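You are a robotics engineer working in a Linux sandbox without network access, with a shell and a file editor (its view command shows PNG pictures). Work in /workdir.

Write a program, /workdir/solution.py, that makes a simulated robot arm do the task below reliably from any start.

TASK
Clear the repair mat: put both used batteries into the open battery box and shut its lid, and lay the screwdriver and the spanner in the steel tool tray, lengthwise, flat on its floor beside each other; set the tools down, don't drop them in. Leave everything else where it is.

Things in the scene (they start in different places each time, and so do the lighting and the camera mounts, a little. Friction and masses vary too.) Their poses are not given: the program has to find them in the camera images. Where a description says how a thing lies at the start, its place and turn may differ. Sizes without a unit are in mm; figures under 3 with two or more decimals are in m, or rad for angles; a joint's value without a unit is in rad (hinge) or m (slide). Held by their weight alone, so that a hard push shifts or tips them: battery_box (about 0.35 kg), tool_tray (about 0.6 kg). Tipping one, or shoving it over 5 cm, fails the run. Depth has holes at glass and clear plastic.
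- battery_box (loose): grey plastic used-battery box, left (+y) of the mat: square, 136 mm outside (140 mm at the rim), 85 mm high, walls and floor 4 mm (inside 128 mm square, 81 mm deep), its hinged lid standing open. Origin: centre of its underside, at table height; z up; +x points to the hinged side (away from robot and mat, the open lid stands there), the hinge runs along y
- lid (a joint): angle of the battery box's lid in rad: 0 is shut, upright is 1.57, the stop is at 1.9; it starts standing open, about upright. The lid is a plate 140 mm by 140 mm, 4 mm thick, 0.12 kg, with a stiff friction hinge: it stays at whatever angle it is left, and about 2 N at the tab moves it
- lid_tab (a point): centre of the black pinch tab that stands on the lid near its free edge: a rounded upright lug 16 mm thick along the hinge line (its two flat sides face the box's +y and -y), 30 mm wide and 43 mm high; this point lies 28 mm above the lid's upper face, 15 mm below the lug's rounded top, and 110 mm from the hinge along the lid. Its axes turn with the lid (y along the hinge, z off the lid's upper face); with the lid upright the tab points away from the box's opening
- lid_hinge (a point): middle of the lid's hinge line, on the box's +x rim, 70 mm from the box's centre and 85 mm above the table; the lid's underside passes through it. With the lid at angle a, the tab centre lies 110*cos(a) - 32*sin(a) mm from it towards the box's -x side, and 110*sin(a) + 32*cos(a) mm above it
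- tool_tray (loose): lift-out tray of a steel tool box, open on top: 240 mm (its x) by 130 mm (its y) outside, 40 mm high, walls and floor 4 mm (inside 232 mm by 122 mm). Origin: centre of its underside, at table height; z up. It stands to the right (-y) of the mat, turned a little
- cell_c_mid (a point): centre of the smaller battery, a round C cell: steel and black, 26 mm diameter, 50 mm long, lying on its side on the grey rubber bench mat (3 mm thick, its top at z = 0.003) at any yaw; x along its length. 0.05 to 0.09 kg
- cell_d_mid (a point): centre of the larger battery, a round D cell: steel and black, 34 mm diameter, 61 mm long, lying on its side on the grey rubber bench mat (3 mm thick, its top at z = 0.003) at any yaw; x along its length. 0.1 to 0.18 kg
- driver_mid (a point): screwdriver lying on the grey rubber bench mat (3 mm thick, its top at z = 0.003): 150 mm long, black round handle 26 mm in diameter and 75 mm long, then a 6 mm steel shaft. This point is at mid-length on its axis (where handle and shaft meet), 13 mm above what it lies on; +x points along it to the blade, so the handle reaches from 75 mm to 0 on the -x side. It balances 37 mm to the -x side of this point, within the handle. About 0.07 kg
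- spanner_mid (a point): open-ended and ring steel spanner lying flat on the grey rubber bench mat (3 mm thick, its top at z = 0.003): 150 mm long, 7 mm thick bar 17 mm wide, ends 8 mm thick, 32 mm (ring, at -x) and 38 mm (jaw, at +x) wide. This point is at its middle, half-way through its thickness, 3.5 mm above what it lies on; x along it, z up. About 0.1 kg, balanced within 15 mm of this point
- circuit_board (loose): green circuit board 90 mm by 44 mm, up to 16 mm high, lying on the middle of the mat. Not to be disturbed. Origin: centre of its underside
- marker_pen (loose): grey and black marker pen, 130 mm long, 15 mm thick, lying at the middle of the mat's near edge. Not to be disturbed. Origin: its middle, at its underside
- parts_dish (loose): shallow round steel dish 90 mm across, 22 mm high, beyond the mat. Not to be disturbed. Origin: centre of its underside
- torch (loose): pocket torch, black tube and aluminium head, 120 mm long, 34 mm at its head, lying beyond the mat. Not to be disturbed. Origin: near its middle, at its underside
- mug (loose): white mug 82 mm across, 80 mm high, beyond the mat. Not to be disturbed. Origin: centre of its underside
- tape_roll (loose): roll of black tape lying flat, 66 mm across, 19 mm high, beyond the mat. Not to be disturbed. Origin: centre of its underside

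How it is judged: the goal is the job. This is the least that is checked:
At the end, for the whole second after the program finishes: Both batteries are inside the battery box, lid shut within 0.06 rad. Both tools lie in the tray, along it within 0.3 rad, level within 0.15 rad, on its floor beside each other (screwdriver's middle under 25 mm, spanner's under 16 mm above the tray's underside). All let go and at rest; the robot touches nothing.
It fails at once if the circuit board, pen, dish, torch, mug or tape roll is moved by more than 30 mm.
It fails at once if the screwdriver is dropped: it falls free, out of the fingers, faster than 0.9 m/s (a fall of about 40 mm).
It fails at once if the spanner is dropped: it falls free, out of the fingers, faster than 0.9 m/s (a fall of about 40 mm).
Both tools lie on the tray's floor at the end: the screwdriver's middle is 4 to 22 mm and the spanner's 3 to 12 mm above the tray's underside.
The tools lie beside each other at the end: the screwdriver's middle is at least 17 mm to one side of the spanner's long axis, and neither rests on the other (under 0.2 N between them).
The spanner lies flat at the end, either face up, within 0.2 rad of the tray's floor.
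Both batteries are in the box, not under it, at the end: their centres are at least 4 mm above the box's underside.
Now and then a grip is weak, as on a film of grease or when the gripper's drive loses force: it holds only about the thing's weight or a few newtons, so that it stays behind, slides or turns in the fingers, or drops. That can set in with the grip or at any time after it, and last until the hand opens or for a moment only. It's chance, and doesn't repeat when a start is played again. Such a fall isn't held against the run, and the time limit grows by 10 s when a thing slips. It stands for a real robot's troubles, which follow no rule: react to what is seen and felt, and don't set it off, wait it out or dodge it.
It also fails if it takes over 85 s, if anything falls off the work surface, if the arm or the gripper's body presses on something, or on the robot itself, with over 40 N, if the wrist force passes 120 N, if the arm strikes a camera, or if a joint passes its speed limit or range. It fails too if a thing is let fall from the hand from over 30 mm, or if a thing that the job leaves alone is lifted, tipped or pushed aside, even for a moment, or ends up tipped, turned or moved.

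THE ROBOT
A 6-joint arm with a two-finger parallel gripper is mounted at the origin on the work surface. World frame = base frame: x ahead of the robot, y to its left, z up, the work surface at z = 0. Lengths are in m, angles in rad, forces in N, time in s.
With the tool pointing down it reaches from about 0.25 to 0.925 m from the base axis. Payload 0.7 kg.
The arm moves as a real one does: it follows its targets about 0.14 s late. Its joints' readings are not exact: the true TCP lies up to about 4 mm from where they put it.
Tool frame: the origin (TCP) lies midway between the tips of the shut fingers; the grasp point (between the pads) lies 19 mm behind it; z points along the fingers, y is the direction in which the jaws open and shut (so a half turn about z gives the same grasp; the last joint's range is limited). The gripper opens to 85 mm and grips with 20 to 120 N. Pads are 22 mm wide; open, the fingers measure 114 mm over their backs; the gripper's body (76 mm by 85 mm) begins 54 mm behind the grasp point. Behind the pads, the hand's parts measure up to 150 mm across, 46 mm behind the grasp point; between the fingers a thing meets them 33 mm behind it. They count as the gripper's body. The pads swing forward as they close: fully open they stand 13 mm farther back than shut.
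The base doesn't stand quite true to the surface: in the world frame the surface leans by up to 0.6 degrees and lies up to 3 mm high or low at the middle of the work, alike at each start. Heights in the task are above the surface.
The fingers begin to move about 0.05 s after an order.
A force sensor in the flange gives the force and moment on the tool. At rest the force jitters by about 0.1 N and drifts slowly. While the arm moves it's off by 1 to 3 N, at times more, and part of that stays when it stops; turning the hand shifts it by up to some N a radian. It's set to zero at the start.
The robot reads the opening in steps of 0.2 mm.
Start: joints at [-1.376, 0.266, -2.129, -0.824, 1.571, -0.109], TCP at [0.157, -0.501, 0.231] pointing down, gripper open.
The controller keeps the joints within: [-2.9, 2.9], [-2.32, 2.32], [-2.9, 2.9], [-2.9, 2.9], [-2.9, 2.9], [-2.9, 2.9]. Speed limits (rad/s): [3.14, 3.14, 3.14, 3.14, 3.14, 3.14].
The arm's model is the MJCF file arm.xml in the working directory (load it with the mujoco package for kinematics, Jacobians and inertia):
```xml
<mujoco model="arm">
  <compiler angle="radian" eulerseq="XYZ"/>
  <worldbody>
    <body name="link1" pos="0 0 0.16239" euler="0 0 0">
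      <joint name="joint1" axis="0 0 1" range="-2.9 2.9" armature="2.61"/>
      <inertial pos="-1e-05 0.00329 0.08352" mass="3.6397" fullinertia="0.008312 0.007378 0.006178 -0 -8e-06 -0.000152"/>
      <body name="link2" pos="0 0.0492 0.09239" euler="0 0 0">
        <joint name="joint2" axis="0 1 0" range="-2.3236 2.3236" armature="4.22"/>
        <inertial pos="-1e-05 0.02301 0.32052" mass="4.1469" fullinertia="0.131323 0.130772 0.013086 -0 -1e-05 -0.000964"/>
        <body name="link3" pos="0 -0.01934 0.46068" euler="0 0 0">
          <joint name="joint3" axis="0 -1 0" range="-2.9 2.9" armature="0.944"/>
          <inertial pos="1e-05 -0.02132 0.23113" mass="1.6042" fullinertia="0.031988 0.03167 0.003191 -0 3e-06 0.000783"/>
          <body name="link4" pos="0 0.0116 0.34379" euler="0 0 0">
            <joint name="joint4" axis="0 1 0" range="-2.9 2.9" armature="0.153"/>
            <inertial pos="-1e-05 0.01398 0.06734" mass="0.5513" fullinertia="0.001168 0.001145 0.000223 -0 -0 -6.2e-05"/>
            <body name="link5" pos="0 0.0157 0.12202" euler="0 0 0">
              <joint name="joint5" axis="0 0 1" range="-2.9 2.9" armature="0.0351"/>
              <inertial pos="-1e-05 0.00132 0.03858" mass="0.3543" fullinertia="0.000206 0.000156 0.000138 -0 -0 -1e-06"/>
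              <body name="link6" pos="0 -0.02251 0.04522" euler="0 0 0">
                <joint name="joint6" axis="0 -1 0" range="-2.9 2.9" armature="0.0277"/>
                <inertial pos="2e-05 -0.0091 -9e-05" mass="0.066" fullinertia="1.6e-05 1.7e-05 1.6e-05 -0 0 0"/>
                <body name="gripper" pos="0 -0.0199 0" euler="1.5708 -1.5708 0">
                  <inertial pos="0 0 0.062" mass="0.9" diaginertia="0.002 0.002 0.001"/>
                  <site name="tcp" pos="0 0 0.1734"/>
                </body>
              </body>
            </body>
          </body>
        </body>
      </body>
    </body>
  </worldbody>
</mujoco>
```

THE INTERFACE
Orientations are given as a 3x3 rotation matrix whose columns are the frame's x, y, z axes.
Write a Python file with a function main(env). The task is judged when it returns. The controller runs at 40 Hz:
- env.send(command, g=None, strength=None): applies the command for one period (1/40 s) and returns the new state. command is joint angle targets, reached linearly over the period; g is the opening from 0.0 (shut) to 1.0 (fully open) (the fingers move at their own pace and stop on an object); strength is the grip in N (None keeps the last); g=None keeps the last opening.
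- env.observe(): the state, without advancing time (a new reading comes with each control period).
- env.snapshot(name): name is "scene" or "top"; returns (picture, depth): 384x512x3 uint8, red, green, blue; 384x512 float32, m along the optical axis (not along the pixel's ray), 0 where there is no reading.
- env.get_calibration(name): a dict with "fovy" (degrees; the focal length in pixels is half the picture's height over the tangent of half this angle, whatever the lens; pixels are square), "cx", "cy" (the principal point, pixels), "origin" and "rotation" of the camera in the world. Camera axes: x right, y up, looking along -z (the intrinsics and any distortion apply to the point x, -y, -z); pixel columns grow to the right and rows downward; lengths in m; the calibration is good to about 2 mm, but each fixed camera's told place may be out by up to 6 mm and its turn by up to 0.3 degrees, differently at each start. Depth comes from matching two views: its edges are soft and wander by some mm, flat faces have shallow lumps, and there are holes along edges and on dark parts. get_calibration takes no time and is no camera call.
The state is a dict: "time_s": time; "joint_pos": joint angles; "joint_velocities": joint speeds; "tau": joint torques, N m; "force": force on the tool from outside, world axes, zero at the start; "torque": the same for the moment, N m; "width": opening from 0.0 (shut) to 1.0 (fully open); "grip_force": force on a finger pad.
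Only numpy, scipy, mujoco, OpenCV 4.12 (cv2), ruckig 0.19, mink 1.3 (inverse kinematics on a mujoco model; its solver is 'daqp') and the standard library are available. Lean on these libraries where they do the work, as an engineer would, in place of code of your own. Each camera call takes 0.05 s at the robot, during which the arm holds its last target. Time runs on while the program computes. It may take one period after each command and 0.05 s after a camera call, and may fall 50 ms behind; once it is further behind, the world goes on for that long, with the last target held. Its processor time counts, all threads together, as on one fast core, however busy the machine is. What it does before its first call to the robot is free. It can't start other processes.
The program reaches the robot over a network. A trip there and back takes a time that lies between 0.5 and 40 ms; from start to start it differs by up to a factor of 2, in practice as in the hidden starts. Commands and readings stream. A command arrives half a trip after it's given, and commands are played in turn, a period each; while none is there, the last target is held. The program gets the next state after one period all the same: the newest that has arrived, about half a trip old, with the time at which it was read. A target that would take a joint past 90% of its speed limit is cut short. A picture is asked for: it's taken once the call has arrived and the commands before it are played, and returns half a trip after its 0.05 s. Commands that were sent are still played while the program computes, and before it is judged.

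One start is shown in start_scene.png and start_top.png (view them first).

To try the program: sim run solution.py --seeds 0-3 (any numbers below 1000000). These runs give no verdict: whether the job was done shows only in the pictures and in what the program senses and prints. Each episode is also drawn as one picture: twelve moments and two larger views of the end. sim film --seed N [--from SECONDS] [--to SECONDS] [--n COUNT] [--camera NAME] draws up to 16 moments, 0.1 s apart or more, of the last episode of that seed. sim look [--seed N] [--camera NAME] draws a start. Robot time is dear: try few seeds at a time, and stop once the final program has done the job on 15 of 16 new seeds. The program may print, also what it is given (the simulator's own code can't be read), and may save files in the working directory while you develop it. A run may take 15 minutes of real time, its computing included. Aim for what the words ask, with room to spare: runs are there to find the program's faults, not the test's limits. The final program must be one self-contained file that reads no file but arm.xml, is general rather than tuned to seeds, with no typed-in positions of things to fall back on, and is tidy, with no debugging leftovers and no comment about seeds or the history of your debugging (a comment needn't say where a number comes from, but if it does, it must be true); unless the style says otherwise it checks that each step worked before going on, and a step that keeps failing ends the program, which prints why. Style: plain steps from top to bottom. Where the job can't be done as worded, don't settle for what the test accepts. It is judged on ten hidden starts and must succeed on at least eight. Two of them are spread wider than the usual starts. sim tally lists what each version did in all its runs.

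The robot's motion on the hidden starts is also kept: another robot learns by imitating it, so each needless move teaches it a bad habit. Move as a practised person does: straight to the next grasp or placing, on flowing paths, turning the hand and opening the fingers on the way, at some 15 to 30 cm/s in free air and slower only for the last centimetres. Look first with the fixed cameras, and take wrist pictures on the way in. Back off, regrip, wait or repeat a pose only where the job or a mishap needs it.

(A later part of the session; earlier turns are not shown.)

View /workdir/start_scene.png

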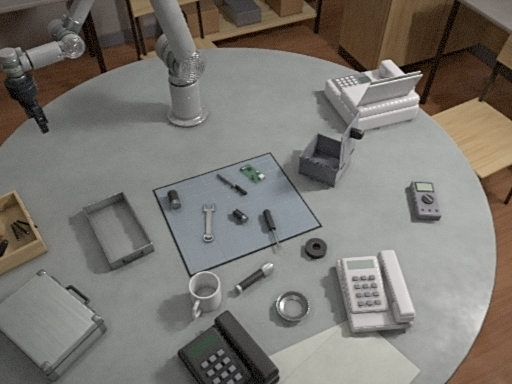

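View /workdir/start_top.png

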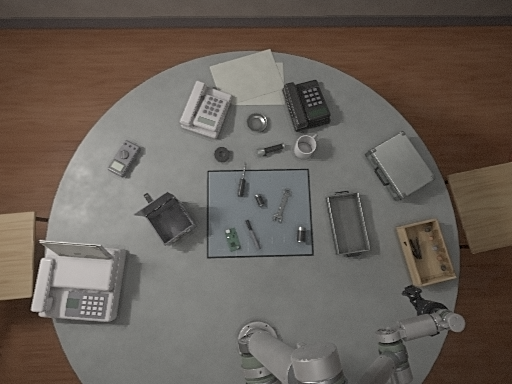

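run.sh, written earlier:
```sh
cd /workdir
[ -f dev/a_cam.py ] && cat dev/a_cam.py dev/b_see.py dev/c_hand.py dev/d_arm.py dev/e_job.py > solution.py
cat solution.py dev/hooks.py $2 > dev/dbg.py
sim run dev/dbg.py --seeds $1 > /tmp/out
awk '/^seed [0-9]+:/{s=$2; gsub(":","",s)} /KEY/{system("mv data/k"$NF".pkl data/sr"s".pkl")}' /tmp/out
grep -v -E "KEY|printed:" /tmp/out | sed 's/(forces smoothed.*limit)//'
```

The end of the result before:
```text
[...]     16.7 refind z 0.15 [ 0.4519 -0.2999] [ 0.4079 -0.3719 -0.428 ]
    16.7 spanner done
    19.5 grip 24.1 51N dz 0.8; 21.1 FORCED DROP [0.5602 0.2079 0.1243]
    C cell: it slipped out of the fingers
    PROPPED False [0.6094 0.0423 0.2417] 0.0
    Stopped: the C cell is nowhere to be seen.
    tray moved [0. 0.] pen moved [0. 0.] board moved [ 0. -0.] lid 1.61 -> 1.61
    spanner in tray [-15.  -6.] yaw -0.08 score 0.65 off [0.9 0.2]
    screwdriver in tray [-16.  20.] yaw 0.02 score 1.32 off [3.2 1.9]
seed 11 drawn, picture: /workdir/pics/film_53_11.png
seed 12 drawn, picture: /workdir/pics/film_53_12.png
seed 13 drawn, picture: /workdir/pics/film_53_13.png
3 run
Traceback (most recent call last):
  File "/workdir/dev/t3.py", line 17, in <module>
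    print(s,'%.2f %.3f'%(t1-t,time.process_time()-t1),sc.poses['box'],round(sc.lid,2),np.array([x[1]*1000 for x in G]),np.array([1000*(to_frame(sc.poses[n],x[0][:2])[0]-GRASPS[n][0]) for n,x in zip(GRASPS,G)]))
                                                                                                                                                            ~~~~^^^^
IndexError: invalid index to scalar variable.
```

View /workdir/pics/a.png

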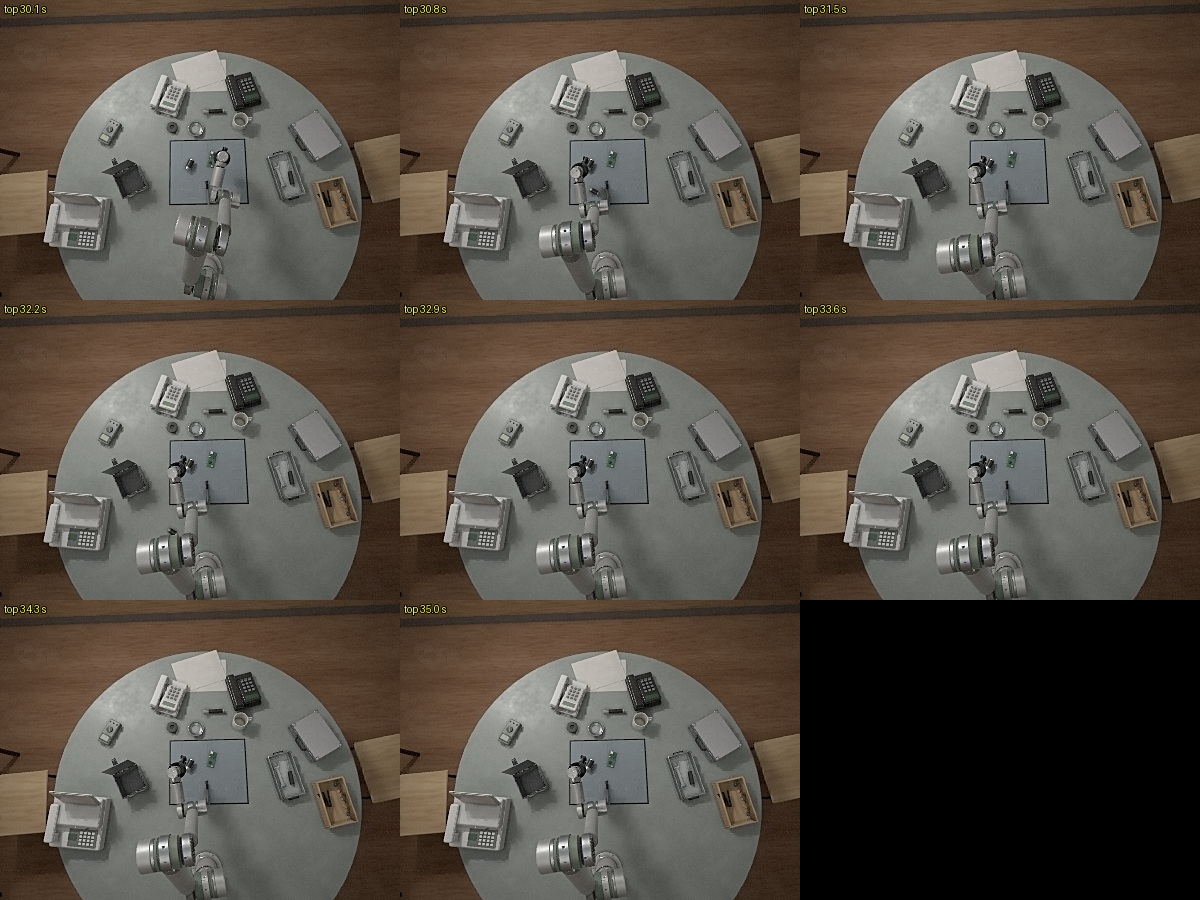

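```bash
cd /workdir; python - <<'E'
import pickle,numpy as np,glob
for f in sorted(glob.glob('data/sr*.pkl')):
    L=pickle.load(open(f,'rb'))['log']; g=L[:,17]; w=L[:,16]*1000
    for i in np.where((g[:-1]>44)&(g[1:]<=44))[0]:
        if w[i:i+7].max()<w[i]+3.5: print(f[7:-4],'t %.1f z %.0f'%(L[i,0],L[i,9]*1000),g[i:i+30:2].round().astype(int),w[i].round(1),w[min(i+30,len(w)-1)].round(1))
E
sim film --seed 13 --from 21 --to 27 --n 8 | tee /tmp/f; cp $(awk '{print $NF}' /tmp/f) pics/b.png; sim film --seed 11 --from 29.9 --to 33.5 --n 9 | tee /tmp/f; cp $(awk '{print $NF}' /tmp/f) pics/c.png
sed -i 's/np.array(\[x\[1\]\*1000 for x in G\]).*/np.array([x.merit*1000 for x in G]))/' dev/t3.py;  OMP_NUM_THREADS=1 python dev/t3.py | tail -13
```

View /workdir/pics/b.png

View /workdir/pics/c.png

```text
0 t 20.9 z 121 [50 17  5 54 54 54 54 54 54 54 54 54 54 54 54] 24.1 23.6
1 t 19.6 z 8 [50  8  5  4  4  4  0  0  0  0  0  0] 24.1 0.0
picture: /workdir/pics/part_5_13.png
picture: /workdir/pics/part_6_11.png
19 1.46 0.009 [0.45 0.36 0.29] 1.38 [5.88 6.   6.   6.  ]
20 1.46 0.020 [0.35 0.34 0.54] 1.47 [2.88 6.   6.   6.  ]
21 1.45 0.010 [0.52 0.3  0.31] 1.61 [5.88 6.   6.   6.  ]
22 1.45 0.009 [0.4  0.37 0.61] 1.53 [5.88 6.   6.   6.  ]
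23 1.58 0.010 [0.52 0.34 0.31] 1.46 [5.88 6.   6.   6.  ]
tray 0.600571 0.94220185
box 0.477201 0.66716003
D cell 2.2072995 2.4727142
screwdriver 1.3612576 1.5710244
C cell 2.2295551 2.499477
pen 1.2419274 1.4681023
spanner 0.51222223 0.7782589
board 0.6934434 0.85589457
Traceback (most recent call last):
  File "<stdin>", line 3, in <module>
_pickle.UnpicklingError: pickle data was truncated
```

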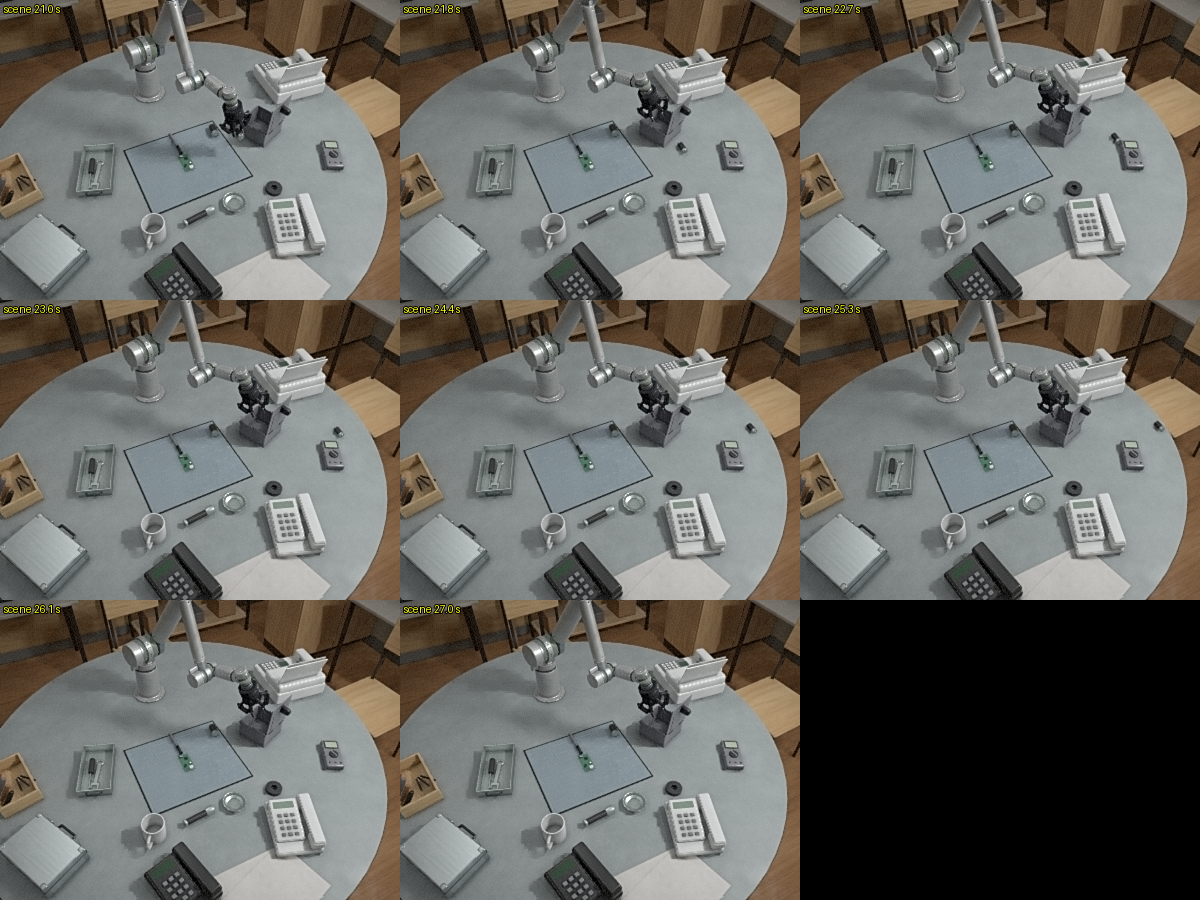

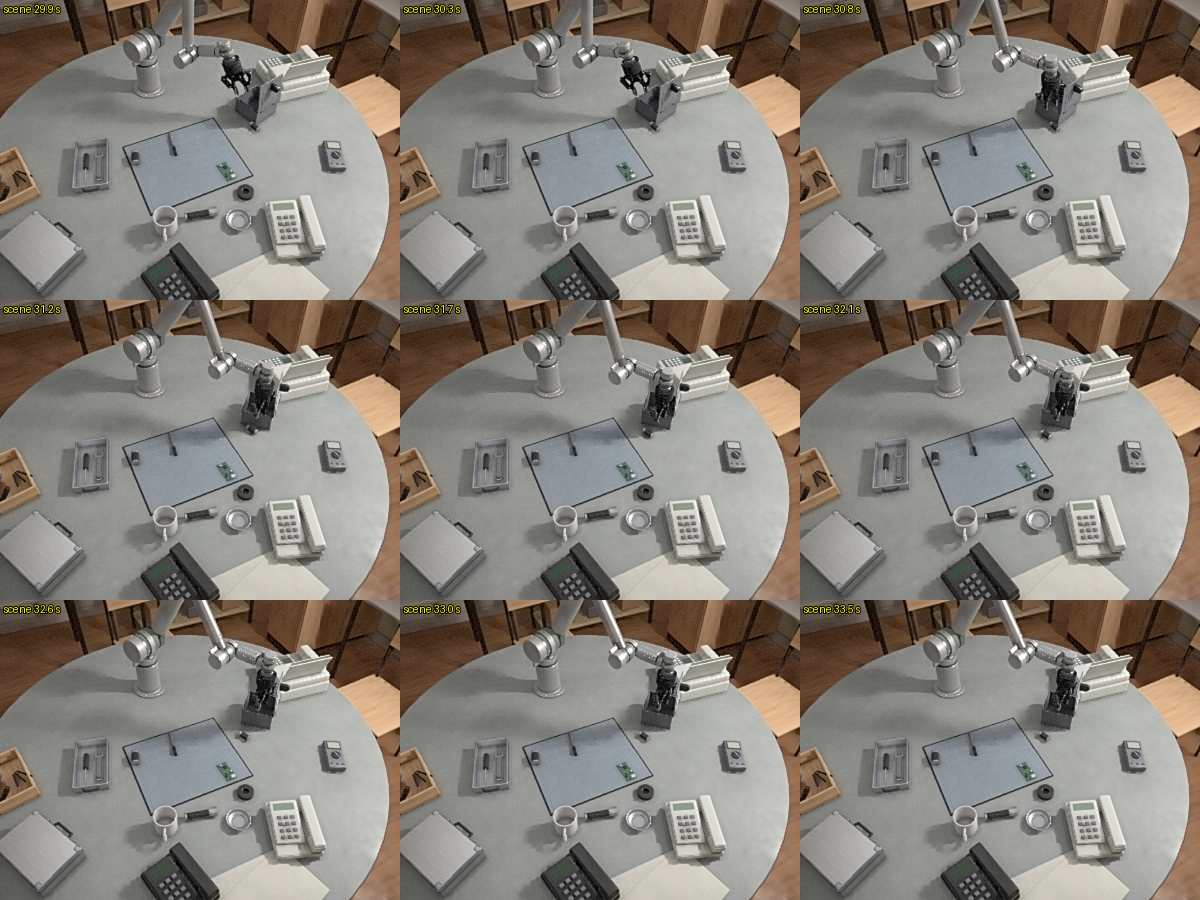

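```bash
cd /workdir; rm -f data/sr10.pkl; PYTHONPATH=dev python - <<'E'
from ed import *
between("    styles = [(0, 0, across","    gaps = np.array",'''    styles = [(0, 0, 0, across, shift, 0.12 * abs(shift)) for shift in shifts]
    if name in CELLS:
        styles += [(np.pi / 2, 0, 0, 2 * shape.parts[0][1], 0, 0.004)]
        styles += [(0, skew, roll, across, shift, 0.004)
                   for skew, roll, shift in product((0, -0.5, 0.5), (0, -0.3, 0.3), shifts[:3])]
''')
rep("(turn, skew, thickness, shift, cost)","(turn, skew, roll, thickness, shift, cost)")
rep('''z + raised - setback(thickness)]), frame[2], 0,
                     span + left + right]
        hand[Z] += np.abs(hand_rotation(hand)[2, :2]) @ [PAD_WIDTH / 2, hand[OPENING] / 2]''','''z - setback(thickness)]), frame[2], roll,
                     span + left + right]
        hand[Z] += max(raised, np.abs(hand_rotation(hand)[2, :2]) @ [PAD_WIDTH / 2, hand[OPENING] / 2])''')
rep("A hemmed-in cell is taken askew or by its ends.","A hemmed-in cell is taken aslant or by its ends.")
rep('''    hand = min((grasp.hand + turn for turn in wrist_turns(grasp.hand, np.pi)), key=turning)''','''    hand = min((grasp.hand * [1, 1, 1, 1, np.cos(turn[YAW]), 1] + turn for turn in wrist_turns(grasp.hand, np.pi)),
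               key=turning)''')
rep('''    aside = max((close + offset for offset in offsets), key=lambda pose: clearance(pose, points))
    return at_height(aside, height), [(aside, 0.05), (close, WARY / 2)]''','''    aside = max(offsets, key=lambda offset: clearance(close + offset, points)) * (1 - 100 * room)
    return at_height(close + 2 * aside, height), [(close + aside, 0.05), (close, WARY / 2)]''')
rep("    bends = [from_frame(box, [x, -0.12]) for x in (-0.02, -0.05, -0.09, -0.14)]","    bends = from_frame(box, [(-0.02, -0.12), (-0.05, -0.12), (-0.09, -0.12), (-0.03, -0.18), (-0.14, -0.16)])")
rep("[(start[:2] + goal[:2]) / 2] + bends:","[(start[:2] + goal[:2]) / 2, *bends]:")
rep('''

def at_height''','''

class Bump(Mishap):
    """An unplanned contact, which may have shifted the tray or the box."""


def at_height''')
for m in ("the hand ran into","a finger landed","it met something","the fingertips did not"): rep('Mishap("'+m,'Bump("'+m)
between("def look_again","    if arm.hand[Z] > arm.way_out",'''def look_again(arm, scene, name, spot, bumped=False):
    """After a mishap near a spot, find everything anew: with the hand just raised, or else drawn back."""
''')
between("        seen = {other","    if arm.held_width or scene.find_propped",'''        seen = {other: scene.find_near(other, pose[:2], 0.04, share if other in CONTAINERS else 1.0)
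                for other, pose in scene.poses.items() if other != name}
        found = arm.held_width or scene.find_near(name, spot, radius, share)
        if found and (seen[HOME[name]] or not bumped):
            return
''')
rep("    if arm.held_width or scene.find_propped","    if found or scene.find_propped")
rep("def recover(arm, scene, name):","def recover(arm, scene, name, mishap):")
rep("    look_again(arm, scene, name, spot)\n","    look_again(arm, scene, name, spot, isinstance(mishap, Bump))\n")
rep('''    for attempt in range(7):
        try:
            if attempt and recover(arm, scene, name):''','''    mishap = None
    for _ in range(7):
        try:
            if mishap and recover(arm, scene, name, mishap):''')
rep("grasp.hand[:2])        # the hand may have shifted the container","grasp.hand[:2], bumped=True)")
rep('''        except Mishap as mishap:
            print(f"{name}: {mishap}")''','''        except Mishap as error:
            mishap = error
            print(f"{name}: {mishap}")''')
save()
E
cat > dev/slips.py <<'E'
import pickle,numpy as np,glob,sys
for f in (['data/sr%s.pkl'%k for k in sys.argv[1:]] or sorted(glob.glob('data/sr*.pkl'))):
    try: L=pickle.load(open(f,'rb'))['log']
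    except Exception: continue
    g=L[:,17]; w=L[:,16]*1000
    for i in np.where((g[:-1]>44)&(g[1:]<=44))[0]:
        if w[i:i+7].max()<w[i]+3.5: print(f[7:-4],'t %.1f z %.0f'%(L[i,0],L[i,9]*1000),g[i:i+30:2].round().astype(int),w[i].round(1),w[min(i+30,len(w)-1)].round(1))
E
python dev/slips.py; bash dev/run.sh 11 dev/drop.py; sed -n '/^# -* the arm/,$p' solution.py
```

```text
0 t 20.9 z 121 [50 17  5 54 54 54 54 54 54 54 54 54 54 54 54] 24.1 23.6
1 t 19.6 z 8 [50  8  5  4  4  4  0  0  0  0  0  0] 24.1 0.0
11 t 24.3 z 7 [50  8  4  4 53 53 53 53 53 53 53 53 53 53 53] 24.1 23.9
11 t 40.4 z 3 [53 11 10  9  9  8  1  0  0  0  0  0] 24.1 5.8
12 t 6.5 z 17 [50 12  5 32 52 52 52 52 52 52 52 52 52 52 52] 23.2 22.7
13 t 13.1 z 106 [51 14  9 52 52  0  0  0  0  0  0  0  0  0  0] 15.0 22.0
18 t 26.6 z 10 [49 41 40 40 40 40 40 40 40 40 40 40 40 40 40] 32.3 32.5
19 t 6.3 z 7 [50 16  3  2  2  2  0  0  0  0  0  0  0  0  0] 22.9 37.0
19 t 29.2 z 7 [50 13  3  3  3  2  0  0  0  0  0  0  0  0  0] 24.1 37.0
5 t 13.3 z 7 [49  8  6  6  5  2  0  0  0  0  0  0  0  0  0] 22.9 43.5
seed 11: ran (13.83 s, 4.04 s of it while the program computed)
  peaks : {'wrist_N': 7.4, 'joint_speed': 0.3}
    5.7 grip 23.2 50N dz 0.9; 7.6 FORCED DROP [ 0.3756 -0.1231  0.1045]
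    screwdriver: it slipped out of the fingers
       ~~~~~~~^^^^^^^^^^^^^^^^^^^^^^^^^^
      File "/workdir/dev/dbg.py", line 981, in recover
        look_again(arm, scene, name, spot, isinstance(mishap, Bump))
        ~~~~~~~~~~^^^^^^^^^^^^^^^^^^^^^^^^^^^^^^^^^^^^^^^^^^^^^^^^^^
      File "/workdir/dev/dbg.py", line 1087, in g
        r=f(*a,**k); after(r,*a); return r
                     ~~~~~^^^^^^
    TypeError: <lambda>() takes 5 positional arguments but 6 were given
    
    tray moved [1. 1.] pen moved [0. 3.] board moved [0. 0.] lid 1.48 -> 1.48
    spanner in tray [27. 12.] yaw -0.17 score 0.10 off [0. 0.]
    screwdriver in tray [-44.  71.] yaw -0.09 score 0.69 off [0. 0.]
seed 11 drawn, picture: /workdir/pics/film_54_11.png
1 run
# ---------------------------------------------------------------- the arm

PERIOD = 1 / 40
FAST, CARRY, NEAR = 0.28, 0.23, 0.10              # m/s: empty, with a thing, over the last centimetres
WARY, CREEP = 0.035, 0.014                        # m/s: where a contact may come, where one is sought
JOINT_RATE = 1.6                                  # rad/s
FULL_OPENING, PAD_WIDTH, GRIP_STRENGTH = 0.085, 0.022, 50
TCP_ERROR = np.array([-0.001, 0.001, 0.002])      # the true TCP's offset from where the joints put it
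MODEL = mujoco.MjModel.from_xml_path("arm.xml")


class Mishap(Exception):
    """Something went wrong that a new look and a new try may mend."""


class Bump(Mishap):
    """An unplanned contact, which may have shifted the tray or the box."""


def at_height(hand, z):
    return np.r_[hand[:Z], z, hand[YAW:]]


class Arm:
    def __init__(self, env, scene):
        self.env, self.data = env, mujoco.MjData(MODEL)
        self.level, self.origin = scene.level, scene.origin - TCP_ERROR
        self.state = env.observe()
        self.joints = np.array(self.state["joint_pos"])
        self.forces = [self.state["force"]] * 12
        self.gripping, self.held_width = False, None
        rotation = self.level.T @ self.forward(self.joints)[1]
        self.hand = np.r_[self.tcp(), np.arctan2(rotation[1, 0], rotation[0, 0]), 0, self.width()]
        self.last_held = None                     # where the TCP was when it last had a thing between the pads
        self.way_out = self.hand                  # the raised pose through which the hand leaves its place

    def forward(self, joints):
        self.data.qpos[:] = joints
        mujoco.mj_kinematics(MODEL, self.data)
        return self.data.site_xpos[0], self.data.site_xmat[0].reshape(3, 3)

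    def inverse(self, hand, start):
        place, rotation = self.level @ hand[:3] + self.origin, self.level @ hand_rotation(hand)
        joints, jacobian = start.copy(), np.zeros((6, 6))
        for _ in range(20):
            now, turned = self.forward(joints)
            error = np.r_[place - now, Rotation.from_matrix(rotation @ turned.T).as_rotvec()]
            if np.abs(error).max() < 1e-5 and np.all(np.abs(joints) < MODEL.jnt_range[:, 1] - 0.02):
                return joints
            mujoco.mj_comPos(MODEL, self.data)
            mujoco.mj_jacSite(MODEL, self.data, jacobian[:3], jacobian[3:], 0)
            joints += np.linalg.solve(jacobian, error)
        raise Failure(f"the arm cannot reach {np.round(hand[:4], 3)}")

    def tcp(self):
        """Where the TCP is now; self.hand is where it has been told to go."""
        return self.level.T @ (self.forward(self.state["joint_pos"])[0] - self.origin)

    def width(self):
        return self.state["width"] * FULL_OPENING

    def jolt(self):
        """The change in force over the last moments, which leaves out the sensor's slow drift."""
        return self.forces[-1] - np.median(self.forces[:6], axis=0)

    def send(self, hand):
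        self.joints, self.hand = self.inverse(hand, self.joints), np.array(hand)
        self.state = self.env.send(self.joints, 0.0 if self.gripping else hand[OPENING] / FULL_OPENING, GRIP_STRENGTH)
        self.forces = self.forces[1:] + [self.state["force"]]

    def hold(self, seconds):
        for _ in range(round(seconds / PERIOD)):
            self.send(self.hand)

    def move(self, legs, until=None):
        """Flow through legs of (hand pose, speed).  Returns True if until() ended the move early."""
        poses = np.array([self.hand] + [pose for pose, _ in legs])
        joints = [self.joints]
        for pose in poses[1:]:
            joints.append(self.inverse(pose, joints[-1]))
        spans = np.maximum(np.linalg.norm(np.diff(poses[:, :3], axis=0), axis=1) / [speed for _, speed in legs],
                           np.abs(np.diff(joints, axis=0)).max(1) / JOINT_RATE)
        times = np.r_[0, np.cumsum(spans + 1e-6)]
        window = np.hanning(17) / 8
        ticks = PERIOD * np.arange(-14, times[-1] / PERIOD + 16)
        path = np.transpose([np.convolve(np.interp(ticks, times, axis), window, "valid") for axis in poses.T])
        for hand in path:
            step = hand - self.hand
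            self.send(hand)
            self.check_grip(step)
            if until and until():
                return True
            lead = hand[:3] - self.tcp()
            rising = step[Z] > 0.5 * np.linalg.norm(step[:3]) - 1e-5
            if not rising and self.jolt() @ lead < -15 * np.linalg.norm(lead):
                self.ease_off()
                raise Bump("the hand ran into something")
        return False

    def check_grip(self, step):
        """Note where the thing is still held, and come to a stop if the fingers shut on nothing."""
        if self.held_width:
            if self.width() > 0.8 * self.held_width and self.state["grip_force"] > 0.2:
                self.last_held = self.tcp()
            if self.width() < 0.002:
                self.gripping, self.held_width = False, None
                if self.hand[Z] > BOX_RIM:
                    for share in np.linspace(0.8, 0, 5):
                        self.send(np.r_[self.hand[:2] + share * step[:2], self.hand[Z:]])
                raise Mishap("it slipped out of the fingers")

    def ease_off(self):
        """Stop where the hand really is, and take the load off what it has met."""
        self.send(np.r_[self.tcp() + [0, 0, 0.002], self.hand[YAW:]])

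    def lower(self, legs, hand):
        """Flow through legs until something is felt from below, as is expected at the pose hand.

        Returns how far above that pose it was, or None if nothing was felt.
        """
        def felt():
            off = self.tcp() - hand[:3]
            return np.linalg.norm(off) < 0.06 and self.jolt()[Z] > (3.5 if off[Z] < 0.005 else 10)

        return self.tcp()[Z] - hand[Z] if self.move(legs, until=felt) else None

    def grip(self, thickness):
        self.gripping = True
        self.hold(0.15)
        for _ in range(15):
            before = self.width()
            self.hold(0.05)
            if before - self.width() < 0.0005:
                break
        if not thickness - 0.007 < self.width() < thickness + 0.004:
            self.gripping = False
            raise Mishap(f"the fingers closed to {self.width() * 1000:.0f} mm")
        self.held_width = self.width()

    def release(self):
        self.gripping, self.held_width = False, None
        self.hold(0.125)


# ---------------------------------------------------------------- planning

# How thick a thing is where it is gripped, and the fingertips' height over its underside.
GRASPS = {"spanner": (0.017, 0.0025), "screwdriver": (0.026, 0.003), "C cell": (0.026, 0.003), "D cell": (0.034, 0.005)}
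PARTNER = dict(zip(TOOLS + CELLS, TOOLS[::-1] + CELLS[::-1]))
HOME = {name: "tray" if name in TOOLS else "box" for name in TOOLS + CELLS}
LET_GO = 0.007                                    # how far the fingers open to let go
AMPLE = 0.004                                     # room that allows a brisk approach
CRUISE = 0.105                                    # carrying height

Grasp = namedtuple("Grasp", "merit hand room thickness skew")
Hold = namedtuple("Hold", "along yaw height thickness")     # height: the TCP's over the thing's underside
Way = namedtuple("Way", "entry place room")


def obstacles(scene, name, xy):
    """Points near xy on everything but the named thing."""
    points = [from_frame(scene.poses["tray"], wall_points(TRAY_HALF, [0.015, 0.03, TRAY_RIM])),
              from_frame(scene.poses["box"], box_points(scene.lid)), scene.clutter]
    for other in set(scene.poses) - {name, *CONTAINERS}:
        points.append(SHAPES[other].points(scene.poses[other], scene.underside(other)))
    points = np.concatenate(points)
    return points[np.linalg.norm(points[:, :2] - xy, axis=1) < 0.12]


def plan_grasp(scene, name):
    """The best balanced grasp that leaves the fingers room.  A hemmed-in cell is taken aslant or by its ends."""
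    pose, shape, (across, tip_height) = scene.poses[name], SHAPES[name], GRASPS[name]
    centre = from_frame(pose, [shape.balance, 0])
    points, z = obstacles(scene, name, centre), scene.underside(name) + tip_height
    shifts = (0, 0.007, -0.007, 0.014, -0.014) + ((0.025, -0.025) if name in TOOLS else ())
    styles = [(0, 0, 0, across, shift, 0.12 * abs(shift)) for shift in shifts]
    if name in CELLS:
        styles += [(np.pi / 2, 0, 0, 2 * shape.parts[0][1], 0, 0.004)]
        styles += [(0, skew, roll, across, shift, 0.004)
                   for skew, roll, shift in product((0, -0.5, 0.5), (0, -0.3, 0.3), shifts[:3])]
    gaps = np.array([(9, 9), (6, 6), (4, 9), (9, 4), (4, 4), (2, 7), (7, 2), (2, 2)]) / 1000
    raises = (0,) if name == "spanner" else (0, 0.006)
    grasps = []
    for raised, (turn, skew, roll, thickness, shift, cost), (left, right) in product(raises, styles, gaps):
        frame = np.r_[from_frame(pose, [shape.balance + shift, 0]), pose[2] + turn + skew]
        span = thickness / np.cos(skew) + PAD_WIDTH * np.tan(abs(skew))
        hand = np.r_[from_frame(frame, [0, (left - right) / 2, z - setback(thickness)]), frame[2], roll,
                     span + left + right]
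        hand[Z] += max(raised, np.abs(hand_rotation(hand)[2, :2]) @ [PAD_WIDTH / 2, hand[OPENING] / 2])
        room = min(clearance(hand, points), left, right)
        grasps.append(Grasp(min(room, 0.006) - cost - 0.5 * max(hand[Z] - z, 0), hand, room, thickness, skew))
        if grasps[-1].merit > 0.005:
            break
    return max(grasps, key=lambda grasp: grasp.merit)


def way_in(scene, name, hand, room):
    """The pose over a grasp, and the legs down from it.

    Where room is short the hand comes down on the free side and only then moves over the thing,
    so that a finger meets a wall from the side and not on its rim.
    """
    points = obstacles(scene, name, hand[:2])
    height = np.clip(points[:, 2].max(initial=0) + 0.025, hand[Z] + 0.06, 0.11)
    if room > 0.0015:
        return at_height(hand, height), [(at_height(hand, hand[Z] + 0.04), FAST)]
    close = at_height(hand, scene.underside(name) + SHAPES[name].height + 0.005)
    offsets = [0.01 * np.r_[np.cos(angle), np.sin(angle), 0, 0, 0, 0] for angle in np.arange(8) * np.pi / 4]
    aside = max(offsets, key=lambda offset: clearance(close + offset, points)) * (1 - 100 * room)
    return at_height(close + 2 * aside, height), [(close + aside, 0.05), (close, WARY / 2)]


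def hold_of(scene, name, grasp, hand):
    """How a thing sits in the hand once the fingers have shut on it and squared it up."""
    pose = scene.poses[name]
    return Hold(to_frame(hand[[X, Y, YAW]], pose[:2])[0], pose[2] + grasp.skew - hand[YAW],
                hand[Z] - scene.underside(name), grasp.thickness)


def held_pose(hand, hold):
    return np.r_[from_frame(hand[[X, Y, YAW]], [hold.along, 0]), hand[YAW] + hold.yaw]


def tray_ways(scene, name, hold):
    """Ways to lay a tool along the free side of the tray; the first tool takes the side away from the mat."""
    tray, other = scene.poses["tray"], scene.poses[PARTNER[name]]
    taken = other if scene.inside("tray", other[:2]) else scene.mat
    aside = -np.copysign(0.0355 - hold.thickness / 2, to_frame(tray, taken[:2])[1])
    along = -hold.along - np.cos(hold.yaw) * SHAPES[name].balance / 3
    ways = []
    for turn in (0, np.pi):
        place = np.r_[from_frame(tray, [along * np.cos(turn), aside, FLOOR + hold.height]), tray[2] + turn, 0,
                      hold.thickness + LET_GO]
        room = clearance(place, obstacles(scene, name, place[:2]))
        ways.append(Way(at_height(place, TRAY_RIM + 0.035), place, room))
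    return ways


def box_ways(scene, name, hold):
    """Ways to lay a cell on a free part of the box's floor.

    The hand only fits in with its jaws along a diagonal.  Upright it reaches the middle; leaning
    away from the lid it reaches the two corners on the hinged side.
    """
    box, other, opening = scene.poses["box"], scene.poses[PARTNER[name]], hold.thickness + LET_GO
    second, overhang = scene.inside("box", other[:2]), LID_LENGTH * max(np.cos(scene.lid), 0)
    taken = SHAPES[PARTNER[name]].points(other, FLOOR - SHAPES[PARTNER[name]].height / 2)
    corner, middle = (0.5, 0.032, 0.033, 0.015), (0, -0.004, 0.002, -0.005)
    ways = []
    for (roll, x, y, entry_x), side, turn in product([corner, middle] if second else [corner], (1, -1), (0, np.pi)):
        z = FLOOR + max(hold.height, 0.001 + (opening / 2 + 0.008) * np.sin(roll))
        attitude = [box[2] - side * np.pi / 4 + turn, side * roll * np.cos(turn), opening]
        entry = np.r_[from_frame(box, [entry_x - 0.7 * overhang, side * 0.005, BOX_RIM + 0.025]), attitude]
        place = np.r_[from_frame(box, [x, side * y, z]), attitude]
        apart = SHAPES[name].distance(to_frame(held_pose(place, hold), taken[:, :2])).min()
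        ways.append(Way(entry, place, min(clearance(place, taken), apart, AMPLE)))
    merits = [way.room - 0.2 * max(0.045 - fold_margin(way.place), 0) for way in ways]
    return [way for way, merit in zip(ways, merits) if merit > max(merits) - 0.0005]


def wrist_turns(hand, period):
    """The pose changes by whole periods of yaw that keep the last joint well within its range."""
    free = np.arctan2(hand[Y], hand[X]) - hand[YAW]
    return [np.eye(6)[YAW] * turn for turn in period * np.arange(-5, 6) if abs(free - turn) < 2.55]


def plan_place(scene, name, start, hold):
    """The way to put a held thing away that turns the hand least."""
    ways = (tray_ways if name in TOOLS else box_ways)(scene, name, hold)
    return min((Way(entry + turn, place + turn, room) for entry, place, room in ways
                for turn in wrist_turns(place, 2 * np.pi)), key=lambda way: abs(way.place[YAW] - start[YAW]))


def route(scene, start, goal, speed=FAST):
    """Legs of an arch from one raised hand pose to another, bent round the lid and the base where needed."""
    box = scene.poses["box"]
    points = from_frame(box, box_points(scene.lid))
    points = points[points[:, 2] >= BOX_RIM]
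    wanted = min(0.02, clearance(start, points) - 0.003, clearance(goal, points) - 0.003)
    bends = from_frame(box, [(-0.02, -0.12), (-0.05, -0.12), (-0.09, -0.12), (-0.03, -0.18), (-0.14, -0.16)])
    share = (1 - np.cos(np.linspace(0, np.pi, 25))) / 2
    options = []
    for bend in [(start[:2] + goal[:2]) / 2, *bends]:
        track = np.array([start[:2], bend, goal[:2]])
        run = np.r_[0, np.cumsum(np.linalg.norm(np.diff(track, axis=0), axis=1) + 1e-6)]
        poses = start + np.outer(share, goal - start)
        poses[:, :2] = np.transpose([np.interp(share * run[-1], run, axis) for axis in track.T])
        reach = np.linalg.norm(poses[:, :2], axis=1)
        poses[:, :2] *= np.maximum(min(reach[0], reach[-1], 0.36) / reach, 1)[:, None]
        higher = max(start[Z], goal[Z])
        top = min(higher + 0.2 * run[-1], np.clip(higher + 0.01, CRUISE, CRUISE + 0.015))
        rise = np.minimum(np.minimum(share, 1 - share) * max(run[-1] / 0.08, 2), 1)
        poses[:, Z] += np.maximum(top - poses[:, Z], 0) * np.sqrt(rise * (2 - rise))
        close = poses[np.linalg.norm(poses[:, :2] - box[:2], axis=1) < 0.25]
        options.append((min((clearance(pose, points) for pose in close), default=1), poses))
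        if options[-1][0] >= wanted:
            break
    return [(pose, speed) for pose in max(options, key=lambda option: option[0])[1]]


def tool_lies_well(scene, name):
    """Whether a tool lies along the tray, clear of the other tool or leaving room for it."""
    pose, other, tray = scene.poses[name], scene.poses[PARTNER[name]], scene.poses["tray"]
    points = SHAPES[name].points(pose, FLOOR)[:, :2]
    if scene.propped[name] or not scene.inside("tray", points).all() or abs(wrap(pose[2] - tray[2], np.pi)) > 0.2:
        return False
    if not scene.inside("tray", other[:2]):
        return np.abs(to_frame(tray, points)[:, 1]).min() > 0.004
    aside = to_frame(scene.poses["spanner"], scene.poses["screwdriver"][:2])[1]
    return abs(aside) > 0.022 and SHAPES[PARTNER[name]].distance(to_frame(other, points)).min() > -0.004


# ---------------------------------------------------------------- steps

def feeling_legs(hand, speed):
    """Legs down to just above a pose, and creeping on through it."""
    return [(at_height(hand, hand[Z] + 0.004), speed), (at_height(hand, hand[Z] - 0.012), CREEP)]


def pick(arm, scene, name, grasp):
    """Go to a thing and grip it.  Returns how it sits in the hand."""
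    def turning(hand):
        place = plan_place(scene, name, hand, hold_of(scene, name, grasp, hand)).place
        return (hand[YAW] - arm.hand[YAW]) ** 2 + (place[YAW] - hand[YAW]) ** 2

    hand = min((grasp.hand * [1, 1, 1, 1, np.cos(turn[YAW]), 1] + turn for turn in wrist_turns(grasp.hand, np.pi)),
               key=turning)
    over, descent = way_in(scene, name, hand, grasp.room)
    legs = route(scene, arm.way_out, over) + descent
    speed = NEAR if grasp.room >= AMPLE and not scene.propped[name] else WARY
    arm.way_out = over
    if name == "spanner" and scene.propped[name] < 0.002:   # so flat that the fingertips must feel for the surface
        touch = at_height(hand, hand[Z] - GRASPS[name][1] - setback(hand[OPENING]))
        error = arm.lower(legs + feeling_legs(touch, speed), touch)
        if error is None or error > 0.0055:
            arm.ease_off()
            raise Bump("the fingertips did not find the surface")
        if block_distance(to_frame(scene.mat, hand[:2]), 0, scene.mat_half) < -0.01:
            arm.origin = arm.origin + [0, 0, error]
        else:
            hand = at_height(hand, hand[Z] + error)
        arm.send(at_height(hand, hand[Z] + 0.0025))         # overshoot, to break the joints' friction
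        arm.hold(0.075)
        arm.send(hand)
    else:
        blocked = arm.lower(legs + [(hand, speed)], hand)
        if blocked is not None:
            arm.ease_off()
            if blocked > 0.008:
                raise Bump("a finger landed on something")
        arm.hold(0.05)
    arm.grip(grasp.thickness)
    return hold_of(scene, name, grasp, at_height(hand, arm.tcp()[Z]))


def set_down(arm, scene, name, hold):
    """Carry the held thing to its container, lower it to the floor and let go."""
    entry, place, room = plan_place(scene, name, arm.hand, hold)
    speed = NEAR if room >= AMPLE else WARY
    legs = [(arm.hand + 0.2 * (arm.way_out - arm.hand), NEAR)] + route(scene, arm.way_out, entry, CARRY)
    legs.append((entry + 0.6 * (place - entry), 0.18))
    legs += feeling_legs(place, speed) if name in TOOLS else [(place, min(speed, 0.07))]
    arm.way_out = entry
    early = arm.lower(legs, place)
    if early is not None:
        arm.ease_off()
        if early > 0.012:
            if name in CELLS and scene.inside("box", scene.poses[PARTNER[name]][:2]):
                scene.put(PARTNER[name], held_pose(place, hold))        # the other cell has rolled here
            raise Bump("it met something above the floor")
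    elif name in TOOLS:
        raise Mishap("the tray's floor was not felt")
    else:
        arm.hold(0.075)
    crooked = scene.propped[name] or abs(arm.width() - arm.held_width) > 0.003
    arm.release()
    scene.put(name, held_pose(place, hold))
    if name in TOOLS and (crooked or early > 0.004):
        raise Mishap("it may have shifted in the fingers")


def look_again(arm, scene, name, spot, bumped=False):
    """After a mishap near a spot, find everything anew: with the hand just raised, or else drawn back."""
    if arm.hand[Z] > arm.way_out[Z] or np.linalg.norm(arm.way_out[:2] - arm.hand[:2]) > 0.07:
        arm.way_out = at_height(arm.hand, max(arm.hand[Z], CRUISE))
    bearing = 0.2 if spot[1] < -0.1 else -0.8
    drawn_back = np.r_[0.33 * np.cos(bearing), 0.33 * np.sin(bearing), 0.2,
                       np.clip(arm.hand[YAW], bearing - 2.5, bearing + 2.5), 0, arm.hand[OPENING]]
    far = 0.7 if name in CELLS else 0.35
    for view, radius, share in ((at_height(arm.way_out, 0.15), 0.25, 1.0), (drawn_back, far, LIKELY)):
        arm.move(route(scene, arm.way_out, view))
        arm.way_out = view
        scene.wait_until_still()
        scene.look()
        seen = {other: scene.find_near(other, pose[:2], 0.04, share if other in CONTAINERS else 1.0)
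                for other, pose in scene.poses.items() if other != name}
        found = arm.held_width or scene.find_near(name, spot, radius, share)
        if found and (seen[HOME[name]] or not bumped):
            return
    if found or scene.find_propped(name, spot):
        return
    if name in TOOLS or not scene.inside("box", spot, 0.06):
        raise Failure(f"the {name} is nowhere to be seen")
    scene.put(name, scene.poses["box"].copy())    # it fell over the box, whose walls hide it


def recover(arm, scene, name, mishap):
    """Find out how things stand after a mishap.  Returns whether the thing is where it belongs all the same."""
    spot = arm.last_held[:2]
    if name in CELLS and not arm.held_width and arm.last_held[Z] < BOX_RIM and scene.inside("box", spot):
        scene.put(name, np.r_[spot, arm.hand[YAW]])
        return True
    look_again(arm, scene, name, spot, isinstance(mishap, Bump))
    if arm.held_width:
        return False
    return tool_lies_well(scene, name) if name in TOOLS else scene.inside("box", scene.poses[name][:2])


def put_away(arm, scene, name):
    """Put a tool in the tray or a cell in the box, trying again after a mishap."""
    mishap = None
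    for _ in range(7):
        try:
            if mishap and recover(arm, scene, name, mishap):
                return
            if not arm.held_width:
                grasp = plan_grasp(scene, name)
                arm.last_held = grasp.hand[:3]
                hold = pick(arm, scene, name, grasp)
                if grasp.room < 0 and scene.inside(HOME[name], grasp.hand[:2], 0.07):
                    look_again(arm, scene, name, grasp.hand[:2], bumped=True)
            set_down(arm, scene, name, hold)
            return
        except Mishap as error:
            mishap = error
            print(f"{name}: {mishap}")
    raise Failure(f"the {name} could not be put away")


def push_lid(arm, scene):
    """Push the lid over with a fingertip on each side of the tab.  Returns whether it was felt to meet the rim."""
    box = scene.poses["box"]
    square = np.r_[box[:2], 0, box[2], 0, 0.042]
    attitude = min((square + turn for turn in wrist_turns(square, np.pi)),
                   key=lambda hand: abs(hand[YAW] - arm.hand[YAW]))[YAW:]

    def pushing(angle):
        return np.r_[from_frame(box, on_lid(angle, [0.12, 0, WALL]) + [0.011, 0, -setback(square[OPENING])]), attitude]

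    behind, shut = pushing(scene.lid + 0.18), pushing(0)
    over = box_points(scene.lid)[:, 2].max() + 0.025
    front = np.r_[arm.way_out[:2], over, attitude]
    legs = [(arm.way_out, 0.2), (front, FAST), (at_height((front + behind) / 2, over + 0.012), FAST),
            (at_height(behind, over), FAST), (behind, 0.18)]
    legs += [(pushing(angle), 0.13) for angle in np.linspace(scene.lid + 0.1, 0.04, 20)]
    try:
        gap = arm.lower(legs + [(at_height(shut, shut[Z] - 0.01), CREEP)], shut)
    except Mishap as mishap:
        print(f"lid: {mishap}")
        gap = None
    arm.ease_off()
    arm.way_out = at_height(arm.hand, arm.hand[Z] + 0.07)
    arm.move([(arm.way_out, FAST)])
    return gap is not None and gap < 0.005


def shut_lid(arm, scene):
    """Shut the lid, and check by feel and by sight that it is shut."""
    for _ in range(3):
        felt_shut = push_lid(arm, scene)
        scene.look()
        scene.lid = scene.lid_angle(scene.poses["box"])[0]
        if felt_shut and scene.lid < 0.15:
            return
    raise Failure("the lid does not shut")


def check_tray(arm, scene):
    """Check in the latest view that both tools lie well, and lay again one that does not."""
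    for _ in range(3):
        for name in TOOLS:
            spot = scene.poses[name][:2]
            if not (scene.find_near(name, spot, 0.05, LIKELY) or scene.find_propped(name, spot)):
                raise Failure(f"the {name} is not to be seen in the tray")
        astray = [name for name in TOOLS if not tool_lies_well(scene, name)]
        if not astray:
            return
        name = max(astray, key=lambda name: (scene.propped[name], plan_grasp(scene, name).merit))
        put_away(arm, scene, name)
        look_again(arm, scene, name, scene.poses[name][:2])
    raise Failure("the tools do not lie flat beside each other")


def main(env):
    try:
        scene = Scene(env)
        scene.survey()
        arm = Arm(env, scene)

        waiting = list(TOOLS + CELLS)
        while waiting:                            # in this order, unless a neighbour has to go first
            name = max(waiting, key=lambda name: min(plan_grasp(scene, name).merit, AMPLE))
            put_away(arm, scene, name)
            waiting.remove(name)

        shut_lid(arm, scene)
        check_tray(arm, scene)
        print("The mat is cleared.")
    except (Failure, Mishap) as reason:
        print(f"Stopped: {reason}.")
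```

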